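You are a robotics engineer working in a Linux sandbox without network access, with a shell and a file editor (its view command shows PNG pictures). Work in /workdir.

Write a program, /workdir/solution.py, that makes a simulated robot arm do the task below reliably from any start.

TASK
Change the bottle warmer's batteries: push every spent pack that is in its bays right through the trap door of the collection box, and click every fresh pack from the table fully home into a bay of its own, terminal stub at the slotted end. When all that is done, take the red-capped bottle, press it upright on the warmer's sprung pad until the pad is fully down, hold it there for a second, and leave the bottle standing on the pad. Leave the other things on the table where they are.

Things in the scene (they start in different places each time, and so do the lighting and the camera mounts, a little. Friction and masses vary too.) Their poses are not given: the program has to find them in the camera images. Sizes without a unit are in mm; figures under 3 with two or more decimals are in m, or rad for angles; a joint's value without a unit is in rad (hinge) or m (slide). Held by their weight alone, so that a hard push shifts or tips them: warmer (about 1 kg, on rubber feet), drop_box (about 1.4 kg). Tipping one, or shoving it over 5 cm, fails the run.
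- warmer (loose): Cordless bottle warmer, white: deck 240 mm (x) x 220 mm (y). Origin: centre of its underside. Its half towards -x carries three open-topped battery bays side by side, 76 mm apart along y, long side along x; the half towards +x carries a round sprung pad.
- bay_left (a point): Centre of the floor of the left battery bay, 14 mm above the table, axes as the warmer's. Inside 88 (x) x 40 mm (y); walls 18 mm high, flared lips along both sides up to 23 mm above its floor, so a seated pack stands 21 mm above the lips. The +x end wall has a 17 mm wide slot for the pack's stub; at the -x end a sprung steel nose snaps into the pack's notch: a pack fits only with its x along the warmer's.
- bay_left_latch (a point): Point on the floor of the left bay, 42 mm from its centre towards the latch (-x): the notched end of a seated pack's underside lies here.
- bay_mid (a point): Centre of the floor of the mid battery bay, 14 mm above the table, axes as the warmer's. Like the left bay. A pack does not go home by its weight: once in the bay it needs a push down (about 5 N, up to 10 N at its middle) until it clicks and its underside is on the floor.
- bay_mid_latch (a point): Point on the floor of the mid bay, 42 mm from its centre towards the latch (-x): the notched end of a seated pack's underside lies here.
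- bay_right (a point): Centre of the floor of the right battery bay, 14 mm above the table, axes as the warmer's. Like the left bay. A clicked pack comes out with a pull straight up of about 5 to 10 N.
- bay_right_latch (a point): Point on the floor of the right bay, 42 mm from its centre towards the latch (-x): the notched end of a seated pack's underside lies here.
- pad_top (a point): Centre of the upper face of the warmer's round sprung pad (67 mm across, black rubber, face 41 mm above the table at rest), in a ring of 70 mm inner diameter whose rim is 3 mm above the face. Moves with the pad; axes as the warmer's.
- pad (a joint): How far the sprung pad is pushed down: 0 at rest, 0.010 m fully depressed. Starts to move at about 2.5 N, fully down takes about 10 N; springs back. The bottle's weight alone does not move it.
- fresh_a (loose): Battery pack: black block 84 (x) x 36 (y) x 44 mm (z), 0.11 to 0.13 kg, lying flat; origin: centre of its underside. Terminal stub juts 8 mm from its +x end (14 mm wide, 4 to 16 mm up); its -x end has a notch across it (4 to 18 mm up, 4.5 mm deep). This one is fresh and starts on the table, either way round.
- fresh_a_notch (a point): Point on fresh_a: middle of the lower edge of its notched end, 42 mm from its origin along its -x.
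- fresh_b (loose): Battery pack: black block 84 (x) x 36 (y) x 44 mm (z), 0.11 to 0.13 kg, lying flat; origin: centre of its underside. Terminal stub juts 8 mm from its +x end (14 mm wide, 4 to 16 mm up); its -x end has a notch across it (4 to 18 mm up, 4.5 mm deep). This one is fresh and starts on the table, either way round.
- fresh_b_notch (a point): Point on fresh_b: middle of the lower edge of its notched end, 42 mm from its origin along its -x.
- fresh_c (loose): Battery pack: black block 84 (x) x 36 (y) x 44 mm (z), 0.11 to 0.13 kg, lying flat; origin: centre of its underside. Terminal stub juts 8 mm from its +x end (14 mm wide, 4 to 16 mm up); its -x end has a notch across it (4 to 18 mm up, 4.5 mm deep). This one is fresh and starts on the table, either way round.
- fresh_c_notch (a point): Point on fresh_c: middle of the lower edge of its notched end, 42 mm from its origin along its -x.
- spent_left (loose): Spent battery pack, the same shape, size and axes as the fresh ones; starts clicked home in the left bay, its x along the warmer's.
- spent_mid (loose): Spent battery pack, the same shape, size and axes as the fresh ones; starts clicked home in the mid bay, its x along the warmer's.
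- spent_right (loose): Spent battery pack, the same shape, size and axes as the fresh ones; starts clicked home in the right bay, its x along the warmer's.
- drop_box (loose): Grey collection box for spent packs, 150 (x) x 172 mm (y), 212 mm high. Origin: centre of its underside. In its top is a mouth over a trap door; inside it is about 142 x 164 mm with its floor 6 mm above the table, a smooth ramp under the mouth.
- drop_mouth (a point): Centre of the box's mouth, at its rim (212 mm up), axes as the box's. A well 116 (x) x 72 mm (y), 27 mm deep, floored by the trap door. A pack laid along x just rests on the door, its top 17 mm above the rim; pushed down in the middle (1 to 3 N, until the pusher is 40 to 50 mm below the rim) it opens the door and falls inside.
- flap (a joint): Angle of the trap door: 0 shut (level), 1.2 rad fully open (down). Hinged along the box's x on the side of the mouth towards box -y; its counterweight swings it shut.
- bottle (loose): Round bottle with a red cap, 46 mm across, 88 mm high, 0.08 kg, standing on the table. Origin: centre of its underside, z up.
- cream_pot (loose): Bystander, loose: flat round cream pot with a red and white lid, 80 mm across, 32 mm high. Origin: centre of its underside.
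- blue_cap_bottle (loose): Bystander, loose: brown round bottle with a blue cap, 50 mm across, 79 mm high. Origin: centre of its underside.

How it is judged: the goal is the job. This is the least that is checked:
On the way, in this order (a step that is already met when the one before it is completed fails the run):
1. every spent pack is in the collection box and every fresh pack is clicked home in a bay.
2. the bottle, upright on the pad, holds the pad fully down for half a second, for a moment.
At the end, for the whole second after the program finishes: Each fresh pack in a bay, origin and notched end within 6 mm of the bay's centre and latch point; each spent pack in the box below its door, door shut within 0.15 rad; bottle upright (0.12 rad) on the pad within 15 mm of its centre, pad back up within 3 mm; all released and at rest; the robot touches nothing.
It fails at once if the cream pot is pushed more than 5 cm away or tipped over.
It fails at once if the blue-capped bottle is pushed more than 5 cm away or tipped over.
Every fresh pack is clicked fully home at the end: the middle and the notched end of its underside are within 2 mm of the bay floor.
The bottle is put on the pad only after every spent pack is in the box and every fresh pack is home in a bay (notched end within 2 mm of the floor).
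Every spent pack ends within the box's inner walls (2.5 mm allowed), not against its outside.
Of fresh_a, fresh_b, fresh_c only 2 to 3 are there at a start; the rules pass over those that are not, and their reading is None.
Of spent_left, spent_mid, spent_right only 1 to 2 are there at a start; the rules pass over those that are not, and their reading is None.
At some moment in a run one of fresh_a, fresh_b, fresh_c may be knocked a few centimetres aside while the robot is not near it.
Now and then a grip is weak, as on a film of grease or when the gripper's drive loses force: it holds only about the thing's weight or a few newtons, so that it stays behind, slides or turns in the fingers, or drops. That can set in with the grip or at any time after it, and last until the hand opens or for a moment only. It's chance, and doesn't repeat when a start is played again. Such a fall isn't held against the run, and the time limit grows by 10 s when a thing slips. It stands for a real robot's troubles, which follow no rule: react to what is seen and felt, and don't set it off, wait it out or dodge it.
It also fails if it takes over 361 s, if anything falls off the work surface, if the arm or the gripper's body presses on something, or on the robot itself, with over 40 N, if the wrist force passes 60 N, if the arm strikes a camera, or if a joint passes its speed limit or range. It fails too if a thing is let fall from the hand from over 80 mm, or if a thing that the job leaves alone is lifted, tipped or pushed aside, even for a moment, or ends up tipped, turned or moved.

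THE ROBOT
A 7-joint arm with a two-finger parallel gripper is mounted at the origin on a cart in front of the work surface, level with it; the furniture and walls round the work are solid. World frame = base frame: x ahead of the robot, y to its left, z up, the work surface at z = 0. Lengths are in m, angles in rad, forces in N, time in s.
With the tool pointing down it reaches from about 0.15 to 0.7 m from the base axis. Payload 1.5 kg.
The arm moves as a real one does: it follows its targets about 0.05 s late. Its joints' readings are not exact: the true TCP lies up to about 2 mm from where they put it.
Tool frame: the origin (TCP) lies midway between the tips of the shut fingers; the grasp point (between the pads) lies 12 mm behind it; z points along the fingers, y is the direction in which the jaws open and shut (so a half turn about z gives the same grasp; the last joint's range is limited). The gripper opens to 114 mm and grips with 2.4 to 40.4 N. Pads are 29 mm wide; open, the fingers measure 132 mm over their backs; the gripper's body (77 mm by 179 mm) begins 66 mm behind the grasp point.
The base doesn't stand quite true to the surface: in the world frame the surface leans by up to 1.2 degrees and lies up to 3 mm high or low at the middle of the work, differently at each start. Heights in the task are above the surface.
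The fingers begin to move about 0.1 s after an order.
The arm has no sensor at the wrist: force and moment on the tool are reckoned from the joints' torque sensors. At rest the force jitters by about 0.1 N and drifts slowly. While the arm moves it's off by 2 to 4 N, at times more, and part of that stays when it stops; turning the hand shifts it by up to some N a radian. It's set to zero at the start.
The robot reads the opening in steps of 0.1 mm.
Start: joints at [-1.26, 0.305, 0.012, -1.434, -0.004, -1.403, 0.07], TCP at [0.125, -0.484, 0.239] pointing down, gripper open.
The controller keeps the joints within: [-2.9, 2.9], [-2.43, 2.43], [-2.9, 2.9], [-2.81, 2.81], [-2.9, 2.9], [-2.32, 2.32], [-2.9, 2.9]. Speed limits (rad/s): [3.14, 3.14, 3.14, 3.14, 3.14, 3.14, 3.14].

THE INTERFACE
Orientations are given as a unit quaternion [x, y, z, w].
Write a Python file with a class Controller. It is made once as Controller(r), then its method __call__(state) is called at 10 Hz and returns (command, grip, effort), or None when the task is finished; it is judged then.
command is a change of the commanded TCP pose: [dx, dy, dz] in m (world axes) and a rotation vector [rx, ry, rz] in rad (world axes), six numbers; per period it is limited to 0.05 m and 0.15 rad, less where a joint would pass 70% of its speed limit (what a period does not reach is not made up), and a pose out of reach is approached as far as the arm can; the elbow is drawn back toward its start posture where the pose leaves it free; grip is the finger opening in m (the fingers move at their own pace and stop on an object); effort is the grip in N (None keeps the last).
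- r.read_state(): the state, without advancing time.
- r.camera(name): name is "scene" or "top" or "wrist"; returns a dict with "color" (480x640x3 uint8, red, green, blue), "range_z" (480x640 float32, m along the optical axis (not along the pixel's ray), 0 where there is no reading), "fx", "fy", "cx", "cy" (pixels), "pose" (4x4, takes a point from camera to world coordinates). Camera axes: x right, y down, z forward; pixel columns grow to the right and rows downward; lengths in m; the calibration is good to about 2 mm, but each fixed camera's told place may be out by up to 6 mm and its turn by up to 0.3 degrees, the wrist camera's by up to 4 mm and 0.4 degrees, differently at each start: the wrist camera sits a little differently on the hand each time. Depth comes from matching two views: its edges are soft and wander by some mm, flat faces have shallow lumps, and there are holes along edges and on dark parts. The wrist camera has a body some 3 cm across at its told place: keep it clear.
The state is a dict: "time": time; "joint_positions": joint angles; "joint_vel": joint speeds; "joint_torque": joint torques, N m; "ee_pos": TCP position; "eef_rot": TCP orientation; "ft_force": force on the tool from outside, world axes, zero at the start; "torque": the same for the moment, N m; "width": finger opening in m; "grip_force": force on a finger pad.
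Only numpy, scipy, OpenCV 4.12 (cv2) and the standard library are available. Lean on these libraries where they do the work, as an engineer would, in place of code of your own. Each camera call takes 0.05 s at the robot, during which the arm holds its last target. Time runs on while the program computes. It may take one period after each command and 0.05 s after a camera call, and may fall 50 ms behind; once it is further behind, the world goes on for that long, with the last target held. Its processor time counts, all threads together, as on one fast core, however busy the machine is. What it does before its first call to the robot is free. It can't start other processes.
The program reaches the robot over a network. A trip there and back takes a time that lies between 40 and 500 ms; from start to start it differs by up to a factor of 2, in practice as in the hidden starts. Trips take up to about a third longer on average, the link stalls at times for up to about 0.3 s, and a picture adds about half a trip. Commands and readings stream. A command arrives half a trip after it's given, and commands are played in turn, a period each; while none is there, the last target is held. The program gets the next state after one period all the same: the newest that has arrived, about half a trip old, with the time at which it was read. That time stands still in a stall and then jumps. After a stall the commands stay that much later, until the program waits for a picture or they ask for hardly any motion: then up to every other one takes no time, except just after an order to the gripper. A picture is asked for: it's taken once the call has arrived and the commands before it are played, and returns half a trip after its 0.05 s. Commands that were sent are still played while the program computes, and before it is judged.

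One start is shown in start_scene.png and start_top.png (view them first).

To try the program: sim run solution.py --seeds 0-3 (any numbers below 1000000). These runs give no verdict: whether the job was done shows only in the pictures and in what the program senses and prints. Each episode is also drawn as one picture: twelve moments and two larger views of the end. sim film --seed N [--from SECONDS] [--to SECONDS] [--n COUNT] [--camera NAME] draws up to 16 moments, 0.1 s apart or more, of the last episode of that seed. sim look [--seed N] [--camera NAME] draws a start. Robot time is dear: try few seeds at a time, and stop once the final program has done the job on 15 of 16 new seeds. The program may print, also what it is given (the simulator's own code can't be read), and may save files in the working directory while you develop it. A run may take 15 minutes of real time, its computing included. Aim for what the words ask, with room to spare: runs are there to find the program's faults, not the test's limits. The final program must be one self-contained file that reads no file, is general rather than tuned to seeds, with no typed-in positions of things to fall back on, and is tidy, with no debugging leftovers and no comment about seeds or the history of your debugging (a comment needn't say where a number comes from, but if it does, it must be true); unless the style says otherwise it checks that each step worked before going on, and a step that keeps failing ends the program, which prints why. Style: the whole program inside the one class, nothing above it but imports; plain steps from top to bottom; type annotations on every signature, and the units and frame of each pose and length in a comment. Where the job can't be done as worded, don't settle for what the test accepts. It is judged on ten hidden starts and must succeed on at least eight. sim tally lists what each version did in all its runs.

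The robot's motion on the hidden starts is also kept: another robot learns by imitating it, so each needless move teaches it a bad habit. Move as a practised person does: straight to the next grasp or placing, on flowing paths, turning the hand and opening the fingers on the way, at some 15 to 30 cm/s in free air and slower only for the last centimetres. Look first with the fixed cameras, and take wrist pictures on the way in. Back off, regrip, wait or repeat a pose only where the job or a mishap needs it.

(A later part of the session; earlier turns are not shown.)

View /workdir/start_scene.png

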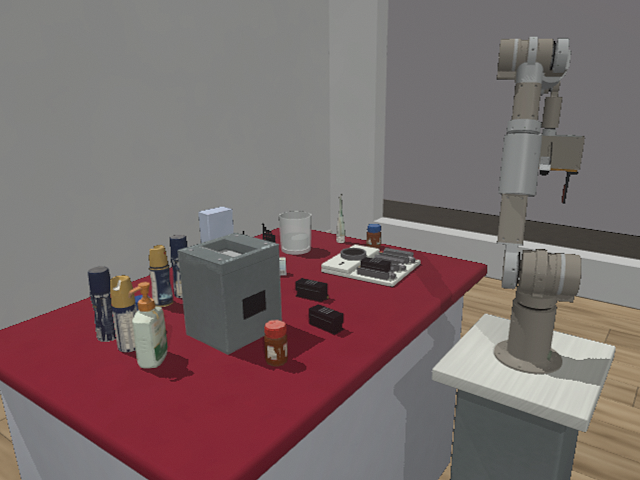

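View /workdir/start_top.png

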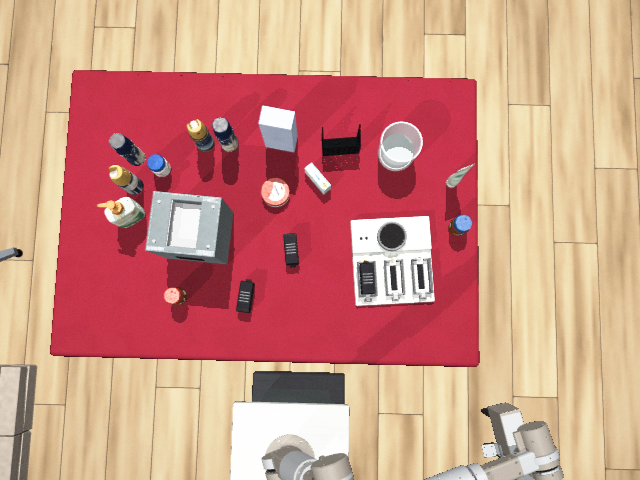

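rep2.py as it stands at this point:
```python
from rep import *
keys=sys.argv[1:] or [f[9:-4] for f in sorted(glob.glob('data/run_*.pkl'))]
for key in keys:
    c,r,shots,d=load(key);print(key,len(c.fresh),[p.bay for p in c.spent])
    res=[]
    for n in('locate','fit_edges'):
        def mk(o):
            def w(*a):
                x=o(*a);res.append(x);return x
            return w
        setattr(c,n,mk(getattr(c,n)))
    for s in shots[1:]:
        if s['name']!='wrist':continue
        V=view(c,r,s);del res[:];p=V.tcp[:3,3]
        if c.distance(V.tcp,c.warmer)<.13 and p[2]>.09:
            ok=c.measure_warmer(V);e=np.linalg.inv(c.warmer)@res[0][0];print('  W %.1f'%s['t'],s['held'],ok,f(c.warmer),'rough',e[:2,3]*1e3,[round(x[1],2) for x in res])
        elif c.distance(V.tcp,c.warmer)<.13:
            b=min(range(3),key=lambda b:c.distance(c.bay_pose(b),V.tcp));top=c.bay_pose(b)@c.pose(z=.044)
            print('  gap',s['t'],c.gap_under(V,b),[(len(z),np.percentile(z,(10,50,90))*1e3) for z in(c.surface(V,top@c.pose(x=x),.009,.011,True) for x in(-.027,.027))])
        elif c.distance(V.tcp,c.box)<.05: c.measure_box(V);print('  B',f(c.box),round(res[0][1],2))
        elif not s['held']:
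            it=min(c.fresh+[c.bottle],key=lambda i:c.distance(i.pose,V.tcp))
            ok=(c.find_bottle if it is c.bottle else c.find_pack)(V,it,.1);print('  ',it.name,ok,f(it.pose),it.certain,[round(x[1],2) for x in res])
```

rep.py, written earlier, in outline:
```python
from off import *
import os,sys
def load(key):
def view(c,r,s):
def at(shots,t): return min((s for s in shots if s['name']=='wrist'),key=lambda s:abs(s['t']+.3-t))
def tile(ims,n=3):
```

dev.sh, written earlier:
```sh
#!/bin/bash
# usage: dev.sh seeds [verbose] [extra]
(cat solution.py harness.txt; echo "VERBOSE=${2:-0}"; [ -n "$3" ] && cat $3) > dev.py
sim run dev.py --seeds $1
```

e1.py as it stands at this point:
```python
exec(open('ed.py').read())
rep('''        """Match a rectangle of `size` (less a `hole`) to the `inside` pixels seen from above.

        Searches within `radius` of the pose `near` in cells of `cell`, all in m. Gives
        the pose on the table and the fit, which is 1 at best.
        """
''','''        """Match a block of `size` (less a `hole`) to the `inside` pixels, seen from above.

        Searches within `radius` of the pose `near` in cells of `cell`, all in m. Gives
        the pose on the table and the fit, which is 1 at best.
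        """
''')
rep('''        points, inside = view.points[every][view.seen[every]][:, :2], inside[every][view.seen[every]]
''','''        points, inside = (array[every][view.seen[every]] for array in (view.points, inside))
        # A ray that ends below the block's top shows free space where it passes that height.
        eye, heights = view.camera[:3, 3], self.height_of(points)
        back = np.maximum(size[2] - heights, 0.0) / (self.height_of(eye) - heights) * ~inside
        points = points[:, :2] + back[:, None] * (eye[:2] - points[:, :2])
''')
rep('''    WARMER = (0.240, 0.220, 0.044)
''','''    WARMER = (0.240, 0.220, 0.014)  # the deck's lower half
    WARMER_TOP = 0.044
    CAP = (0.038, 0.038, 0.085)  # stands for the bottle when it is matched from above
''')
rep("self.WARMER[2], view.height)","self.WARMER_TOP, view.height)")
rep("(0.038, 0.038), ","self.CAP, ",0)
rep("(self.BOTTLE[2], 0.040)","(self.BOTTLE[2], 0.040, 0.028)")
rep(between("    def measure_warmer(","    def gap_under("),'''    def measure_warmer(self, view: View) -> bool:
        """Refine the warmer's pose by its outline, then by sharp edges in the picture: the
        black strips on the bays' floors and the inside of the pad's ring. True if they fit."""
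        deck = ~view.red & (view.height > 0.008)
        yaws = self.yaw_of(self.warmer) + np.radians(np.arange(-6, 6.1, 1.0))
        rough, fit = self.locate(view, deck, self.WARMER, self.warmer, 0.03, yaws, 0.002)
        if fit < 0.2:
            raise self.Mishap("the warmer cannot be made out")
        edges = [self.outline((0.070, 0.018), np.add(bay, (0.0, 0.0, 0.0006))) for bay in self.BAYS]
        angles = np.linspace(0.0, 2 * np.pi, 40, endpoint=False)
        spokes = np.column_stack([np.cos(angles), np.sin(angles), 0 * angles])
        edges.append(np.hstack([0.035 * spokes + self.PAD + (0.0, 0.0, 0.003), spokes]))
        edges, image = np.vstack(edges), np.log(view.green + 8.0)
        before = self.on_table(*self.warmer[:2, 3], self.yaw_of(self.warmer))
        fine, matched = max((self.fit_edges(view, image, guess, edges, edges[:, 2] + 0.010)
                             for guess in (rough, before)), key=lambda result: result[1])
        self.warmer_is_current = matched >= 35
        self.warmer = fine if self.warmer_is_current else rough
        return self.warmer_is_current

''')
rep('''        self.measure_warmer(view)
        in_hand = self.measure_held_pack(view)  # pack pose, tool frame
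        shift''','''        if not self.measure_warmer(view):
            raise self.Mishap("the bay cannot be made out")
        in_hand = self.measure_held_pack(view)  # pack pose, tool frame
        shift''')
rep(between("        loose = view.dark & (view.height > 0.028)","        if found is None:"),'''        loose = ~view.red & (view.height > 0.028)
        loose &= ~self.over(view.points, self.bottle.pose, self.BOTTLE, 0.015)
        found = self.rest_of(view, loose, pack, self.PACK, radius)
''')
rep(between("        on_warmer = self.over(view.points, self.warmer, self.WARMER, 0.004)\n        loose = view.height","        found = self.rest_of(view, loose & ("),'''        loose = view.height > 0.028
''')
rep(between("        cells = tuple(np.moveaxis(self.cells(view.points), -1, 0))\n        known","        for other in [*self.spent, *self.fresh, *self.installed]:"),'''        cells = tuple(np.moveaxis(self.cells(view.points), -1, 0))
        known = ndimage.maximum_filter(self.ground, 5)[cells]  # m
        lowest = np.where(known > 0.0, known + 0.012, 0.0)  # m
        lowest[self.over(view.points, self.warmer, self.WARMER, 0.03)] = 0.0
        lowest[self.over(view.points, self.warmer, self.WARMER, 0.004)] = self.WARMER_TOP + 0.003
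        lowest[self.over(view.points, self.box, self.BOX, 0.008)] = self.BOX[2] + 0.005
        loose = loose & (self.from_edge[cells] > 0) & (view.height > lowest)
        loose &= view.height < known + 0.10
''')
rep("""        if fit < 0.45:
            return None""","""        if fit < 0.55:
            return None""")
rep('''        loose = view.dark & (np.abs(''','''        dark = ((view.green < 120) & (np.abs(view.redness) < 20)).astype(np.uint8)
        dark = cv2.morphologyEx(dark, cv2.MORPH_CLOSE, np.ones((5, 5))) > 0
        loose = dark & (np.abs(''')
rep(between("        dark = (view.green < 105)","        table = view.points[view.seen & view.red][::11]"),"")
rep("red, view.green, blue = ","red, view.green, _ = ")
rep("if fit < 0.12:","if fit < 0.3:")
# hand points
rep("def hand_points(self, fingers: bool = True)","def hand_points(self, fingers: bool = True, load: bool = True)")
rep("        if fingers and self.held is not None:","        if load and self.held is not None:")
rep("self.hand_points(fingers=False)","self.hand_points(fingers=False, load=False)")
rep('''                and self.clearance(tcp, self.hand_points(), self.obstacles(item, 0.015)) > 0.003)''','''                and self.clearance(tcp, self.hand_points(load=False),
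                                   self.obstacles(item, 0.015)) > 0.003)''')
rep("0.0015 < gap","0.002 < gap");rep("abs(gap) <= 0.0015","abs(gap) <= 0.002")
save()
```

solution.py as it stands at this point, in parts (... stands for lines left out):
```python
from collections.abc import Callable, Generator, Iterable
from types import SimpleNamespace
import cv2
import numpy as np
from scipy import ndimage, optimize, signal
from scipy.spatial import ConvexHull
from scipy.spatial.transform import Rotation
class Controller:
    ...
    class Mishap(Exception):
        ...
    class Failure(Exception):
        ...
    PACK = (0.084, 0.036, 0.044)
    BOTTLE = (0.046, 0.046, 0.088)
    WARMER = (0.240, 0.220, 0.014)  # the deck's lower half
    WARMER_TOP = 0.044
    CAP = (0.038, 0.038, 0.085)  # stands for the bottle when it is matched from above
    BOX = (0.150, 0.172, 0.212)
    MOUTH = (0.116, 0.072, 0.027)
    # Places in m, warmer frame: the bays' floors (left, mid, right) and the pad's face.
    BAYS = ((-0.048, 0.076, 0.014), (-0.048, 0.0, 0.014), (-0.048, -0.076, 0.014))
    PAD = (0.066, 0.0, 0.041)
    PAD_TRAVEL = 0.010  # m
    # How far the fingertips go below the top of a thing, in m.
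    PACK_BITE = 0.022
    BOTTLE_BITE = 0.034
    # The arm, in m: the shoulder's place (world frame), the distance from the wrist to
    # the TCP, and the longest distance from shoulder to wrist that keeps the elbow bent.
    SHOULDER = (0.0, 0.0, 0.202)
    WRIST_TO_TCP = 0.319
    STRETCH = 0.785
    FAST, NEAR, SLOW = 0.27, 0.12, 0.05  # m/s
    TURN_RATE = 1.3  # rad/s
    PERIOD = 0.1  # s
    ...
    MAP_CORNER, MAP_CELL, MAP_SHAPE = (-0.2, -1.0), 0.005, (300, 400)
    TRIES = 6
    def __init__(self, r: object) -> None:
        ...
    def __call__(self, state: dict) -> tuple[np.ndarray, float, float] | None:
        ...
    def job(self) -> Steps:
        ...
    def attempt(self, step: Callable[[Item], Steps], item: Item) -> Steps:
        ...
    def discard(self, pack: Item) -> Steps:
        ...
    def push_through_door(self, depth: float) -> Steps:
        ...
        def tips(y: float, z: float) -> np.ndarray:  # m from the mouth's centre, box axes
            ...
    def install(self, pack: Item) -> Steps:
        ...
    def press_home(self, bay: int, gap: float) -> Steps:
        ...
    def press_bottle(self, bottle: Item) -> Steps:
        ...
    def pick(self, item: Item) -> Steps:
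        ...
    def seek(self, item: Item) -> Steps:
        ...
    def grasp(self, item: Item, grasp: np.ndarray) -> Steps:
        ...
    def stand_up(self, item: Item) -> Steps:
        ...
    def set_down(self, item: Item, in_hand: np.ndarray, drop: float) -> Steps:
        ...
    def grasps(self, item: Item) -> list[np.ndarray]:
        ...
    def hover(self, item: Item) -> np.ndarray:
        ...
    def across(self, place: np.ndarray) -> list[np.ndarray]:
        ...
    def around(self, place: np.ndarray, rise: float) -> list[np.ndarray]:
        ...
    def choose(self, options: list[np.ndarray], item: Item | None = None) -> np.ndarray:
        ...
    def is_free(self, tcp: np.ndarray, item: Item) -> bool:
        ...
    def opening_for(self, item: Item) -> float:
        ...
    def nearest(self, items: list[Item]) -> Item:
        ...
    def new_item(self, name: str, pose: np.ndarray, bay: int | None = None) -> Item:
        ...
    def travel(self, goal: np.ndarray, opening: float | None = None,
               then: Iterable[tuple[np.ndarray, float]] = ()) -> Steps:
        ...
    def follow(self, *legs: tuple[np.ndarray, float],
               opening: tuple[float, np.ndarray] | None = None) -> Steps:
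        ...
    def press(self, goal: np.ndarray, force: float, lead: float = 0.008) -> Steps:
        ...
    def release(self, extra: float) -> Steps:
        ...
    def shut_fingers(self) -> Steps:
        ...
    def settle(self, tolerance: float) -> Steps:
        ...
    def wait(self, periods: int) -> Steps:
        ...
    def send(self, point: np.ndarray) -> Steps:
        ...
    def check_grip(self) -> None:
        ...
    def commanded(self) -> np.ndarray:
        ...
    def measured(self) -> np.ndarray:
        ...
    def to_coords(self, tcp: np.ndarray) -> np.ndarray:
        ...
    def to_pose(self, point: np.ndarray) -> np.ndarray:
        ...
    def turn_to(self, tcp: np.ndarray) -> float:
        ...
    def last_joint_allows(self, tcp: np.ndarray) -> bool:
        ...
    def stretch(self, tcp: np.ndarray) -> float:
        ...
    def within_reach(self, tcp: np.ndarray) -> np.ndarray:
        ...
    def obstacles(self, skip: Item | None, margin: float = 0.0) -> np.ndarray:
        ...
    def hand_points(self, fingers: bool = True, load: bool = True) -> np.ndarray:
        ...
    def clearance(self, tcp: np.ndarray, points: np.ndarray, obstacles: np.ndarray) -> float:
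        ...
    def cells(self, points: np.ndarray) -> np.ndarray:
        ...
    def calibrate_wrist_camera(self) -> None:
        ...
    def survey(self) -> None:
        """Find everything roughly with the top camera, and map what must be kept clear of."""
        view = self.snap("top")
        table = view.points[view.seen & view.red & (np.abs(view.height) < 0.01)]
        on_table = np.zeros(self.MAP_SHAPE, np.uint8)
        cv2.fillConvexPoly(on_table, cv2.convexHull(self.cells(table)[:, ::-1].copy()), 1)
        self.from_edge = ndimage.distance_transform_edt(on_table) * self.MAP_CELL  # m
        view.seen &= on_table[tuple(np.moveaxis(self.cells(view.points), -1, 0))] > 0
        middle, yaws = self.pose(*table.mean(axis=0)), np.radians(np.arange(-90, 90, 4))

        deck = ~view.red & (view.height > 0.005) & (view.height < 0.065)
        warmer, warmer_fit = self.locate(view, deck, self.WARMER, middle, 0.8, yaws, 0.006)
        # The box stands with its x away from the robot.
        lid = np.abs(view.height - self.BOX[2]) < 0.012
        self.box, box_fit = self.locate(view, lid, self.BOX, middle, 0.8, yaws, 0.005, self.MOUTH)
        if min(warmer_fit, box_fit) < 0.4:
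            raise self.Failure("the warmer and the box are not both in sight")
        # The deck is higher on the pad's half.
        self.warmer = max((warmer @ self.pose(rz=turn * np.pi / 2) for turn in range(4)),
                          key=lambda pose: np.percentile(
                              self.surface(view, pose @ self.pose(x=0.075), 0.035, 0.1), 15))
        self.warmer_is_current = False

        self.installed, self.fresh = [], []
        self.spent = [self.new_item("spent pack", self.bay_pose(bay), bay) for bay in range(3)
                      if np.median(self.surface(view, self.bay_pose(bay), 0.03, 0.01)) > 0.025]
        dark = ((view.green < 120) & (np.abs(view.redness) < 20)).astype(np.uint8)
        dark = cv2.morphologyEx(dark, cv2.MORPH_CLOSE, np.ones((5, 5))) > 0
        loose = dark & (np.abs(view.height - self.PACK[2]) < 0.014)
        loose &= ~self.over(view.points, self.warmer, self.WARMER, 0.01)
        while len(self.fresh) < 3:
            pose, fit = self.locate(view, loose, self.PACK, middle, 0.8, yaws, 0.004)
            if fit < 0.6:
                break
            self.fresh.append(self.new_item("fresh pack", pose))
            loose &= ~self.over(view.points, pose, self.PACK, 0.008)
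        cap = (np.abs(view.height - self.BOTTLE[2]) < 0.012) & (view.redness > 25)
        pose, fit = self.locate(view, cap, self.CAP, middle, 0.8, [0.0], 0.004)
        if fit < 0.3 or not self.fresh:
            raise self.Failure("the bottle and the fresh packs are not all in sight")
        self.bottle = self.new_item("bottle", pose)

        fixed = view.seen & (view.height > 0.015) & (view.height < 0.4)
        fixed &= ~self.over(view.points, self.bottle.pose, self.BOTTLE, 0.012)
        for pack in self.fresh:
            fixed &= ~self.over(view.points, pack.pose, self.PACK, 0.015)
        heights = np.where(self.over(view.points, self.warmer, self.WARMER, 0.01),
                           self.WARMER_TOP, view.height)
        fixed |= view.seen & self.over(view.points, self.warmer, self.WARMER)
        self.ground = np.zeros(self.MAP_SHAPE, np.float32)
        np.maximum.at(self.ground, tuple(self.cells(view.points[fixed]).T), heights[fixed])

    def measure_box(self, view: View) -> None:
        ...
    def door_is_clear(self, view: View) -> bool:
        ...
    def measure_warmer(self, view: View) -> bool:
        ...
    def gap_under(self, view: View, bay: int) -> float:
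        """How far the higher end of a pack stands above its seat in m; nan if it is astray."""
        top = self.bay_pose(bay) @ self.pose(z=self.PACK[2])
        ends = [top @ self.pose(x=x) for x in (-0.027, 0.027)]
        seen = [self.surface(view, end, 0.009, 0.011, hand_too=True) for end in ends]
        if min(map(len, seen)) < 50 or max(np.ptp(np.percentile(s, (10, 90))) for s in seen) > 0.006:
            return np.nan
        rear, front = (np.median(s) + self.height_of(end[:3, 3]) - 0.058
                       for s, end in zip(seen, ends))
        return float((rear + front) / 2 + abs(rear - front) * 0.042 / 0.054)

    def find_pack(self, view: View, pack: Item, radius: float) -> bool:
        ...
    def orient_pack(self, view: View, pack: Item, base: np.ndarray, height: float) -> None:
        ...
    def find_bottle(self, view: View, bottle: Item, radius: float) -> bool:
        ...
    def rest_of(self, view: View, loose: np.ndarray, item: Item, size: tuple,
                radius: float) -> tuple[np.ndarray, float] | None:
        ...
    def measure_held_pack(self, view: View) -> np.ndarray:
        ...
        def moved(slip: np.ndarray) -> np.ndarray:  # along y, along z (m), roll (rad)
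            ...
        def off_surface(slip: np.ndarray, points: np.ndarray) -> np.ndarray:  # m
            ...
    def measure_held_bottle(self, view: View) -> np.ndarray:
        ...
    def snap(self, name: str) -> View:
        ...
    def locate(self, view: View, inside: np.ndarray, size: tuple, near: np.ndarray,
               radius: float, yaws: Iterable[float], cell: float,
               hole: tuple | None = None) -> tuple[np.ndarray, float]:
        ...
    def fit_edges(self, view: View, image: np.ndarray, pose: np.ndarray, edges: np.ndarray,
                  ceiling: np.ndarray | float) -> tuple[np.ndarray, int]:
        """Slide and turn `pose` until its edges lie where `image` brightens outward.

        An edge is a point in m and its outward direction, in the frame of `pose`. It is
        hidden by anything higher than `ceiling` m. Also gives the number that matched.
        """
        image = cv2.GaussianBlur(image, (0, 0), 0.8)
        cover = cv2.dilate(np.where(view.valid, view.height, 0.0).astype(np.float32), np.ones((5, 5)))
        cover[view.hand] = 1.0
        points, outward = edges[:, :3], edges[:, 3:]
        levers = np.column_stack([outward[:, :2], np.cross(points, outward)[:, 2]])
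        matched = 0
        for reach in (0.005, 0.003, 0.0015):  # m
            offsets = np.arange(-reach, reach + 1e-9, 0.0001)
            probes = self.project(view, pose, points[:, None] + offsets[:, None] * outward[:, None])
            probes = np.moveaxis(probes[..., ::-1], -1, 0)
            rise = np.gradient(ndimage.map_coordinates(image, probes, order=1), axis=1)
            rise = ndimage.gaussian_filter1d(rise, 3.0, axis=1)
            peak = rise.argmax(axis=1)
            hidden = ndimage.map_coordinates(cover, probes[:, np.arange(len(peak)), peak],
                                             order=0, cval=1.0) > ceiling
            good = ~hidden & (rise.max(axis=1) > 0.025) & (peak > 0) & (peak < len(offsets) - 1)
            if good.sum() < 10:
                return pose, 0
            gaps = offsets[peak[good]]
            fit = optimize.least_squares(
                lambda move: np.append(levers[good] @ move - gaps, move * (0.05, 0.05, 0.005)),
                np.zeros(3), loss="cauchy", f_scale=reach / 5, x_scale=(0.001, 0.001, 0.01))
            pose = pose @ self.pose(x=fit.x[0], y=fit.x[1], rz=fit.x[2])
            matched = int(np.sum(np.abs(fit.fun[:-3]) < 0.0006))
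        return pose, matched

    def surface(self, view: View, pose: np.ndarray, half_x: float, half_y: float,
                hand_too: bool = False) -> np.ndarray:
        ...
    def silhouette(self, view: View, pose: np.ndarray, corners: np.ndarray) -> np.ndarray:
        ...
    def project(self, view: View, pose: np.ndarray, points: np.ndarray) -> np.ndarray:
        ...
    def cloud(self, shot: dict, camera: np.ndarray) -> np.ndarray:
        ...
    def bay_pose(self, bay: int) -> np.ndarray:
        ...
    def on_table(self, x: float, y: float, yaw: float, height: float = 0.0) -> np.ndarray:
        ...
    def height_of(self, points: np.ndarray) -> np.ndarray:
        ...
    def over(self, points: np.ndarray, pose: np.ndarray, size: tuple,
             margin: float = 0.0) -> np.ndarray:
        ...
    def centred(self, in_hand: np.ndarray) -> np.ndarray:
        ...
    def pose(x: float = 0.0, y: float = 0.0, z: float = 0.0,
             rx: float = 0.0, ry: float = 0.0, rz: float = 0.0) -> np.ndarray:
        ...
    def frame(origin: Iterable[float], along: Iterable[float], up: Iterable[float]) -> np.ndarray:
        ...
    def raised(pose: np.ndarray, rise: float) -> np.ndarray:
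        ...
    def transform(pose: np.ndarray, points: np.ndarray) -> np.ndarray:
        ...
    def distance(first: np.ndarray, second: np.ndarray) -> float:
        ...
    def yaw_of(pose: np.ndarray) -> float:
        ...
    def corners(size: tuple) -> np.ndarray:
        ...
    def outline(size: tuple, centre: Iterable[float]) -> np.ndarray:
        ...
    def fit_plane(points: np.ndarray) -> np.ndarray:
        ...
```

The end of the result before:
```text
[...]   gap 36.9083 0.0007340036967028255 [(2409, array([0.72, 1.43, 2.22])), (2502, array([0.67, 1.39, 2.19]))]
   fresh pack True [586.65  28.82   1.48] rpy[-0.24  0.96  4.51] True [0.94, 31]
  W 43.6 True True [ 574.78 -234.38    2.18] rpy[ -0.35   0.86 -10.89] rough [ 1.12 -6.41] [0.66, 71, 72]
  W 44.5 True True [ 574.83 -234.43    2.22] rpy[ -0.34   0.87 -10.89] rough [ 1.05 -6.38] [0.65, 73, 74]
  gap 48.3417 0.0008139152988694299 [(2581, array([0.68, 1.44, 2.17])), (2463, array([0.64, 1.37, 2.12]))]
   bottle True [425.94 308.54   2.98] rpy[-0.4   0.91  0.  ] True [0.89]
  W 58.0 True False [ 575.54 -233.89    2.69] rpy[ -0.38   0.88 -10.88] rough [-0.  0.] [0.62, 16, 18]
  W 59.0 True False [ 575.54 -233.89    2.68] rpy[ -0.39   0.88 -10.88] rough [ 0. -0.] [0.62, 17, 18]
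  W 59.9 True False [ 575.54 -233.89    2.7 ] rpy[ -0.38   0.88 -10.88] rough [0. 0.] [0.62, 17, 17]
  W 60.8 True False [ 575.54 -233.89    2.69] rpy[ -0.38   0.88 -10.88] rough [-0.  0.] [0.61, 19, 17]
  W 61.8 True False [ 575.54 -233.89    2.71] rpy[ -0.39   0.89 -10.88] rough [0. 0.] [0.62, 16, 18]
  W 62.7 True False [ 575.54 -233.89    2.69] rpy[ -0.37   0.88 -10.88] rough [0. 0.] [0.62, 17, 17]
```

```bash
cd /workdir; cat > e1.py <<'E'
exec(open('ed.py').read())
rep('''    WARMER = (0.240, 0.220, 0.014)  # the deck's lower half
''','''    WARMER = (0.240, 0.220, 0.021)  # z: midway between the deck's two levels
''')
rep("for reach in (0.005, 0.003, 0.0015):","for reach in (0.008, 0.004, 0.0015):")
rep('''        if min(map(len, seen)) < 50 or''','''        seen = [heights[heights < 0.03] for heights in seen]
        if min(map(len, seen)) < 50 or''')
save()
E
python3 e1.py; python3 rep2.py | grep -v -e '  B' | cut -c1-130 | grep -v gap; cat > rep3.py <<'E'
from rep import *
for fn in sorted(glob.glob('data/shot_*_0.pkl')):
    r=Fake();c=C(r);r.p={'top':pickle.load(open(fn,'rb'))['shot']};res=[];o=c.locate
    def w(*a):
        x=o(*a);res.append('%.2f@%.2f'%(x[1],x[0][0,3]));return x
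    c.locate=w;c.survey();print(fn,len(c.fresh),res)
E
python3 rep3.py
```

```text
0.3695 3 [0, 2]
  W 2.7 False True [ 534.03 -258.7    -4.17] rpy[ 0.48 -1.15  1.89] rough [-0.01 -1.55] [0.56, 57, 57]
   fresh pack True [437.36 145.32  -4.19] rpy[ 0.47 -1.06 -8.07] True [0.93, 33]
  W 21.8 True True [ 533.14 -258.77   -4.51] rpy[ 0.49 -1.14  1.68] rough [0.9  0.05] [0.6, 127, 128]
   fresh pack True [574.22  24.95  -2.07] rpy[  -0.11    1.15 -162.11] True [0.95, 32]
  W 45.5 True True [ 527.91 -259.83   -4.89] rpy[ 0.26 -0.8   2.74] rough [1.38 2.99] [0.43, 95, 95]
   bottle True [408.01 324.37  -3.16] rpy[ 0.14 -0.83  0.  ] True [0.89]
  W 60.0 True True [ 527.93 -259.63   -4.21] rpy[ 0.31 -0.83  2.55] rough [ 1.97 -0.27] [0.6, 35, 35]
  W 66.1 False True [ 528.31 -259.98   -4.19] rpy[ 0.29 -0.81  2.35] rough [1.64 0.29] [0.71, 35, 34]
0.3780 2 [2]
  W 3.0 False True [ 569.34 -214.16   -3.72] rpy[ 1.01  0.33 -5.05] rough [ 1.36 -2.21] [0.52, 60, 60]
   fresh pack True [436.88 154.12   2.82] rpy[  -0.97    0.07 -166.17] True [0.95, 25]
  W 25.9 True True [ 565.59 -211.87   -3.8 ] rpy[ 1.04  0.37 -6.33] rough [1.56 1.9 ] [0.64, 124, 124]
  W 30.5 True True [ 565.47 -212.13   -3.71] rpy[ 0.98  0.38 -6.28] rough [0.6  2.87] [0.63, 140, 140]
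  W 36.0 False True [ 565.04 -211.38   -3.75] rpy[ 0.97  0.36 -6.36] rough [ 1.22 -0.94] [0.62, 79, 79]
0.3812 3 [1, 2]
  W 2.7 False True [ 541.58 -254.45   -3.99] rpy[ 0.86  0.3  -9.69] rough [ 1.3 -2.5] [0.62, 45, 45]
   fresh pack True [436.37 147.19   1.4 ] rpy[  0.69   0.35 -13.79] True [0.96, 34]
  W 21.5 True True [ 536.86 -251.76   -3.96] rpy[  0.82   0.35 -11.16] rough [2.   3.78] [0.67, 103, 103]
   fresh pack True [587.12  24.46   0.27] rpy[  -0.76   -0.12 -174.4 ] True [0.96, 29]
  W 42.4 False True [ 535.44 -247.38   -3.25] rpy[  0.67   0.24 -11.11] rough [ 0.69 -0.79] [0.7, 114, 115]
   fresh pack True [587.21  24.63   0.28] rpy[  -0.77   -0.13 -174.75] True [0.96, 32]
  W 46.5 False True [ 534.41 -247.95   -4.02] rpy[  0.79   0.34 -11.14] rough [ 1.59 -0.03] [0.69, 100, 100]
   fresh pack True [587.11  24.62   0.3 ] rpy[  -0.75   -0.13 -174.84] True [0.95, 29]
  W 53.9 True True [ 535.81 -247.67   -3.59] rpy[  0.87  -0.04 -11.08] rough [ 2.23 -0.19] [0.66, 86, 86]
   fresh pack True [418.56  37.78  -0.13] rpy[  0.82  -0.02 -12.89] True [0.98, 33]
  W 65.0 True True [ 536.35 -247.33   -3.37] rpy[  0.94  -0.06 -11.18] rough [ 1.88 -2.02] [0.67, 87, 87]
  W 69.8 True True [ 536.33 -247.33   -3.37] rpy[  0.93  -0.06 -11.11] rough [ 1.65 -2.82] [0.67, 85, 85]
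  W 70.8 True True [ 536.36 -247.35   -3.37] rpy[  0.93  -0.05 -11.17] rough [ 1.62 -2.8 ] [0.66, 86, 86]
  W 75.2 True True [ 536.32 -247.37   -3.33] rpy[  0.94  -0.06 -11.18] rough [ 1.9  -2.69] [0.67, 85, 86]
  W 79.6 True True [ 536.34 -247.34   -3.33] rpy[  0.94  -0.06 -11.16] rough [ 1.6  -3.08] [0.66, 86, 86]
  W 80.5 True True [ 536.32 -247.39   -3.34] rpy[  0.95  -0.06 -11.14] rough [ 1.61 -3.03] [0.67, 86, 86]
0.4016 2 [2]
  W 3.1 False True [ 561.36 -256.75    0.95] rpy[  0.75   0.02 -10.87] rough [ 0.46 -2.58] [0.63, 90, 91]
  W 7.6 False True [ 561.31 -256.8     0.87] rpy[  0.74   0.02 -11.02] rough [ 0.42 -1.9 ] [0.54, 65, 65]
   fresh pack True [445.85 131.05   4.81] rpy[ -0.58  -0.04 167.14] True [0.94, 25]
  W 27.6 True True [ 555.75 -253.58    0.28] rpy[  0.55   0.66 -12.51] rough [1.39 1.16] [0.44, 100, 100]
   fresh pack True [448.11   8.38   3.69] rpy[ 0.58  0.56 -3.31] True [0.96, 28]
  W 38.0 True True [ 554.   -252.64    0.24] rpy[  0.62   0.64 -12.1 ] rough [ 1.91 -0.55] [0.67, 83, 83]
   bottle True [417.22 332.29   7.4 ] rpy[0.52 0.48 0.  ] True [0.88]
  W 51.6 True True [ 554.67 -253.04    1.27] rpy[  0.61   0.66 -12.46] rough [ 3.62 -0.85] [0.6, 39, 39]
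  W 57.6 False True [ 554.34 -253.33    1.4 ] rpy[  0.6    0.66 -12.45] rough [2.22 0.79] [0.7, 37, 37]
0.4222 3 [2]
  W 2.9 False True [ 576.55 -236.31    2.45] rpy[-0.16  0.74 -9.42] rough [-0.34 -2.7 ] [0.54, 61, 61]
   fresh pack True [437.15 150.38   2.53] rpy[-0.18  0.78 -0.79] True [0.91, 33]
  W 21.8 True True [ 573.88 -236.11    2.11] rpy[ -0.2    0.76 -10.17] rough [1.95 4.23] [0.65, 129, 126]
   fresh pack True [456.45   0.07   2.83] rpy[  0.19  -0.78 174.45] True [0.95, 24]
  W 33.3 True True [ 574.66 -234.88    2.13] rpy[ -0.42   0.89 -10.78] rough [1.75 1.23] [0.66, 75, 72]
   fresh pack True [586.67  28.83   1.48] rpy[-0.24  0.96  4.54] True [0.94, 31]
  W 43.6 True True [ 574.79 -234.38    2.18] rpy[ -0.35   0.86 -10.88] rough [ 2.31 -2.11] [0.66, 72, 73]
  W 44.5 True True [ 574.83 -234.41    2.22] rpy[ -0.34   0.87 -10.87] rough [ 2.27 -2.09] [0.66, 71, 70]
   bottle True [425.94 308.54   2.98] rpy[-0.4   0.91  0.  ] True [0.89]
  W 58.0 True False [ 577.54 -233.89    2.65] rpy[ -0.38   0.88 -10.88] rough [0. 0.] [0.62, 17, 19]
  W 59.0 True False [ 577.54 -233.89    2.65] rpy[-0.37  0.88 -9.88] rough [-0.  0.] [0.61, 18, 18]
  W 59.9 True False [ 577.54 -233.89    2.67] rpy[-0.36  0.89 -9.88] rough [0. 0.] [0.61, 17, 17]
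  W 60.8 True False [ 577.54 -233.89    2.65] rpy[-0.36  0.89 -9.88] rough [0. 0.] [0.61, 17, 18]
  W 61.8 True False [ 577.54 -233.89    2.68] rpy[-0.37  0.9  -9.88] rough [0. 0.] [0.61, 18, 17]
  W 62.7 True False [ 577.54 -233.89    2.66] rpy[-0.36  0.89 -9.88] rough [0. 0.] [0.61, 17, 16]
data/shot_0.3695_0.pkl 3 ['0.97@0.53', '0.86@0.61', '0.91@0.44', '0.91@0.57', '0.85@0.46', '0.90@0.41']
data/shot_0.3780_0.pkl 2 ['0.96@0.57', '0.85@0.61', '0.90@0.58', '0.88@0.44', '0.39@0.87', '0.83@0.43']
data/shot_0.3812_0.pkl 3 ['0.96@0.55', '0.87@0.64', '0.90@0.44', '0.87@0.59', '0.86@0.45', '0.78@0.43']
data/shot_0.4016_0.pkl 2 ['0.97@0.57', '0.86@0.65', '0.89@0.46', '0.84@0.45', '0.36@0.87', '0.85@0.43']
data/shot_0.4222_0.pkl 3 ['0.97@0.57', '0.89@0.63', '0.93@0.44', '0.92@0.58', '0.87@0.45', '0.84@0.42']
```

```bash
cd /workdir; cat > rep4.py <<'E'
from rep import *
for fn in sorted(glob.glob('data/shot_*_0.pkl')):
    r=Fake();c=C(r);r.p={'top':pickle.load(open(fn,'rb'))['shot']};c.survey();V=c.snap('top')
    loose=~V.red&(abs(V.height-.044)<.014)&~c.over(V.points,c.warmer,c.WARMER,.01)&(V.points[...,0]>.25);out=[]
    for i in range(5):
        p,fit=c.locate(V,loose,c.PACK,c.pose(.6),.8,np.radians(np.arange(-90,90,4)),.004);m=c.over(V.points,p,c.PACK,-.004)&V.seen
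        out.append('%.2f@%.2f g%s h%.0f'%(fit,p[0,3],np.percentile(V.green[m],(25,50)).round(),np.median(V.height[m])*1e3));loose&=~c.over(V.points,p,c.PACK,.008)
    print(out)
E
python3 rep4.py; python3 -c "
import cv2,numpy as np
from scipy import ndimage as N
for i in range(5,17):
    im=cv2.imread('pics/look_%d.png'%i).astype(int);b,g,r=im[...,0],im[...,1],im[...,2];m=~((r>1.9*g)&(r-g>25));m[:150]=0;m[335:]=0;m[:,:225]=0;m[:,335:]=0
    L,n=N.label(N.binary_erosion(m,iterations=2));print([int(np.median(g[L==k])) for k in range(1,n+1) if (L==k).sum()>60])
"
```

```text
['0.93@0.44 g[100. 106.] h42', '0.91@0.57 g[ 95. 104.] h44', '0.85@0.45 g[106. 110.] h42', '0.85@0.76 g[243. 253.] h45', '0.53@0.85 g[252. 252.] h49']
['0.92@0.58 g[73. 79.] h43', '0.91@0.44 g[75. 80.] h44', '0.83@0.77 g[241. 253.] h46', '0.56@0.88 g[253. 253.] h48', '0.44@0.72 g[200. 215.] h31']
['0.92@0.44 g[65. 72.] h41', '0.89@0.59 g[54. 60.] h44', '0.84@0.45 g[54. 60.] h41', '0.75@0.76 g[236. 252.] h46', '0.53@0.88 g[165. 252.] h48']
['0.89@0.46 g[58. 61.] h42', '0.86@0.76 g[229. 252.] h46', '0.84@0.46 g[61. 64.] h42', '0.52@0.86 g[252. 252.] h51', '0.50@0.89 g[144. 252.] h51']
['0.94@0.44 g[56. 60.] h42', '0.91@0.59 g[54. 57.] h45', '0.88@0.45 g[59. 62.] h43', '0.84@0.75 g[184. 252.] h46', '0.58@0.85 g[252. 252.] h50']
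[253, 228, 60, 61, 72]
[253, 236, 105, 110, 107]
[252, 220, 58, 63, 60]
[253, 227, 232, 80, 82]
[244, 219, 67, 65, 61]
[250, 207, 250, 68, 71, 69]
[252, 224, 252, 76, 81, 81]
[251, 226, 68, 65, 61]
[252, 227, 64, 66, 60]
[217, 232, 44, 46, 33]
[254, 232, 211, 80, 74]
[252, 209, 89, 254, 81]
```

```bash
cd /workdir; cat > e1.py <<'E'
exec(open('ed.py').read())
rep(between("        dark = ((view.green < 120)","        cap = ("),'''        loose = ~view.red & (np.abs(view.height - self.PACK[2]) < 0.014)
        loose &= ~self.over(view.points, self.warmer, self.WARMER, 0.01)
        while True:
            pose, fit = self.locate(view, loose, self.PACK, middle, 0.8, yaws, 0.004)
            if fit < 0.65:
                break
            if np.median(view.green[loose & self.over(view.points, pose, self.PACK)]) < 165:
                self.fresh.append(self.new_item("fresh pack", pose))
            loose &= ~self.over(view.points, pose, self.PACK, 0.008)
''')
rep("if fit < 0.3 or not self.fresh:","if fit < 0.5 or len(self.fresh) not in (2, 3) or len(self.spent) not in (1, 2):")
rep("the bottle and the fresh packs are not all in sight","the bottle and the packs are not all in sight")
rep("-0.048,","-0.050,",0);rep("PAD = (0.066","PAD = (0.064")
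save()
E
python3 e1.py; python3 rep3.py; rm data/shot_* data/run_*; ./dev.sh 3-8 0; for f in data/run_*.txt; do echo $f; grep -E 'mount|gap|edges|inhand|box' $f | cut -c1-100| grep -E 'mount|gap' ; done
```

```text
data/shot_0.3695_0.pkl 3 ['0.97@0.53', '0.86@0.61', '0.93@0.44', '0.91@0.57', '0.85@0.45', '0.85@0.76', '0.53@0.85', '0.90@0.41']
data/shot_0.3780_0.pkl 2 ['0.96@0.57', '0.85@0.61', '0.92@0.58', '0.91@0.44', '0.83@0.77', '0.56@0.88', '0.83@0.43']
data/shot_0.3812_0.pkl 3 ['0.96@0.55', '0.87@0.64', '0.92@0.44', '0.89@0.59', '0.84@0.45', '0.75@0.76', '0.53@0.88', '0.78@0.43']
data/shot_0.4016_0.pkl 2 ['0.97@0.57', '0.86@0.65', '0.89@0.46', '0.86@0.76', '0.84@0.46', '0.52@0.86', '0.85@0.43']
data/shot_0.4222_0.pkl 3 ['0.97@0.57', '0.89@0.63', '0.94@0.44', '0.91@0.59', '0.88@0.45', '0.84@0.75', '0.58@0.85', '0.84@0.42']
seed 3: ran (80.98 s, 1.37 s of it while the program computed)
  peaks (forces smoothed over 0.04 s; joint_speed as a share of its limit): {'wrist_N': 25.25, 'joint_speed': 0.42}
  printed:
    Done.
    key 0.3695
seed 4: ran (68.22 s, 1.32 s of it while the program computed)
  peaks (forces smoothed over 0.04 s; joint_speed as a share of its limit): {'wrist_N': 23.51, 'joint_speed': 0.46}
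  printed:
    30.6 s, fresh pack: it has slipped from the fingers.
    Done.
    key 0.4222
seed 5: ran (62.48 s, 1.14 s of it while the program computed)
  peaks (forces smoothed over 0.04 s; joint_speed as a share of its limit): {'wrist_N': 24.22, 'joint_speed': 0.55}
  printed:
    34.8 s, fresh pack: it has slipped from the fingers.
    Done.
    key 0.3780
seed 6: ran (76.53 s, 1.51 s of it while the program computed)
  peaks (forces smoothed over 0.04 s; joint_speed as a share of its limit): {'wrist_N': 24.15, 'joint_speed': 0.46}
  printed:
    Done.
    key 0.4089
seed 7: ran (64.36 s, 0.98 s of it while the program computed)
  peaks (forces smoothed over 0.04 s; joint_speed as a share of its limit): {'wrist_N': 26.16, 'joint_speed': 0.48}
  printed:
    Done.
    key 0.3869
seed 8: ran (64.33 s, 0.99 s of it while the program computed)
  peaks (forces smoothed over 0.04 s; joint_speed as a share of its limit): {'wrist_N': 25.9, 'joint_speed': 0.49}
  printed:
    Done.
    key 0.3878
seed 3 drawn, picture: /workdir/pics/film_16_3.png
seed 4 drawn, picture: /workdir/pics/film_16_4.png
seed 5 drawn, picture: /workdir/pics/film_16_5.png
seed 6 drawn, picture: /workdir/pics/film_16_6.png
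seed 7 drawn, picture: /workdir/pics/film_16_7.png
seed 8 drawn, picture: /workdir/pics/film_16_8.png
6 run
data/run_0.3695.txt
0.0 mount [-0.6  0.2 -0.7] spent [0, 2] fresh 3 W [ 532.1 -266.3    2.9] [ 0. -1.  2.] B [608.2 263.
28.2 gap 0.44
52.1 gap 0.43
63.2 gap 0.45
data/run_0.3780.txt
0.0 mount [2.  1.1 2.4] spent [2] fresh 2 W [ 570.5 -212.5   -7.8] [ 1.   0.2 -6. ] B [614.7 263.1  
29.8 gap 0.28
44.4 gap 0.35
data/run_0.3869.txt
0.0 mount [-0.9 -0.9 -0.2] spent [1] fresh 3 W [ 566.  -208.4   -1.8] [ 1.  -0.7 -6. ] B [621.1 289.
25.2 gap 0.38
34.6 gap 0.36
47.2 gap 0.37
data/run_0.3878.txt
0.0 mount [-2.  -1.3  0.7] spent [1] fresh 3 W [ 547.1 -198.5    6.6] [-0.1  0.5  6. ] B [643.1 266.
24.9 gap 0.58
34.9 gap 0.60
47.3 gap 0.57
data/run_0.4089.txt
0.0 mount [-0.9  1.  -1.8] spent [0, 1] fresh 3 W [ 562.3 -257.2    2.3] [-0.   0.8 -2. ] B [653.1 2
25.6 gap 0.34
49.4 gap 0.39
59.3 gap 0.37
data/run_0.4222.txt
0.0 mount [-0.4  0.1  4.9] spent [2] fresh 3 W [ 567.8 -234.9    1.8] [ -0.3   0.8 -10. ] B [632.2 2
25.3 gap 0.74
41.1 gap 0.75
51.1 gap 0.76
```

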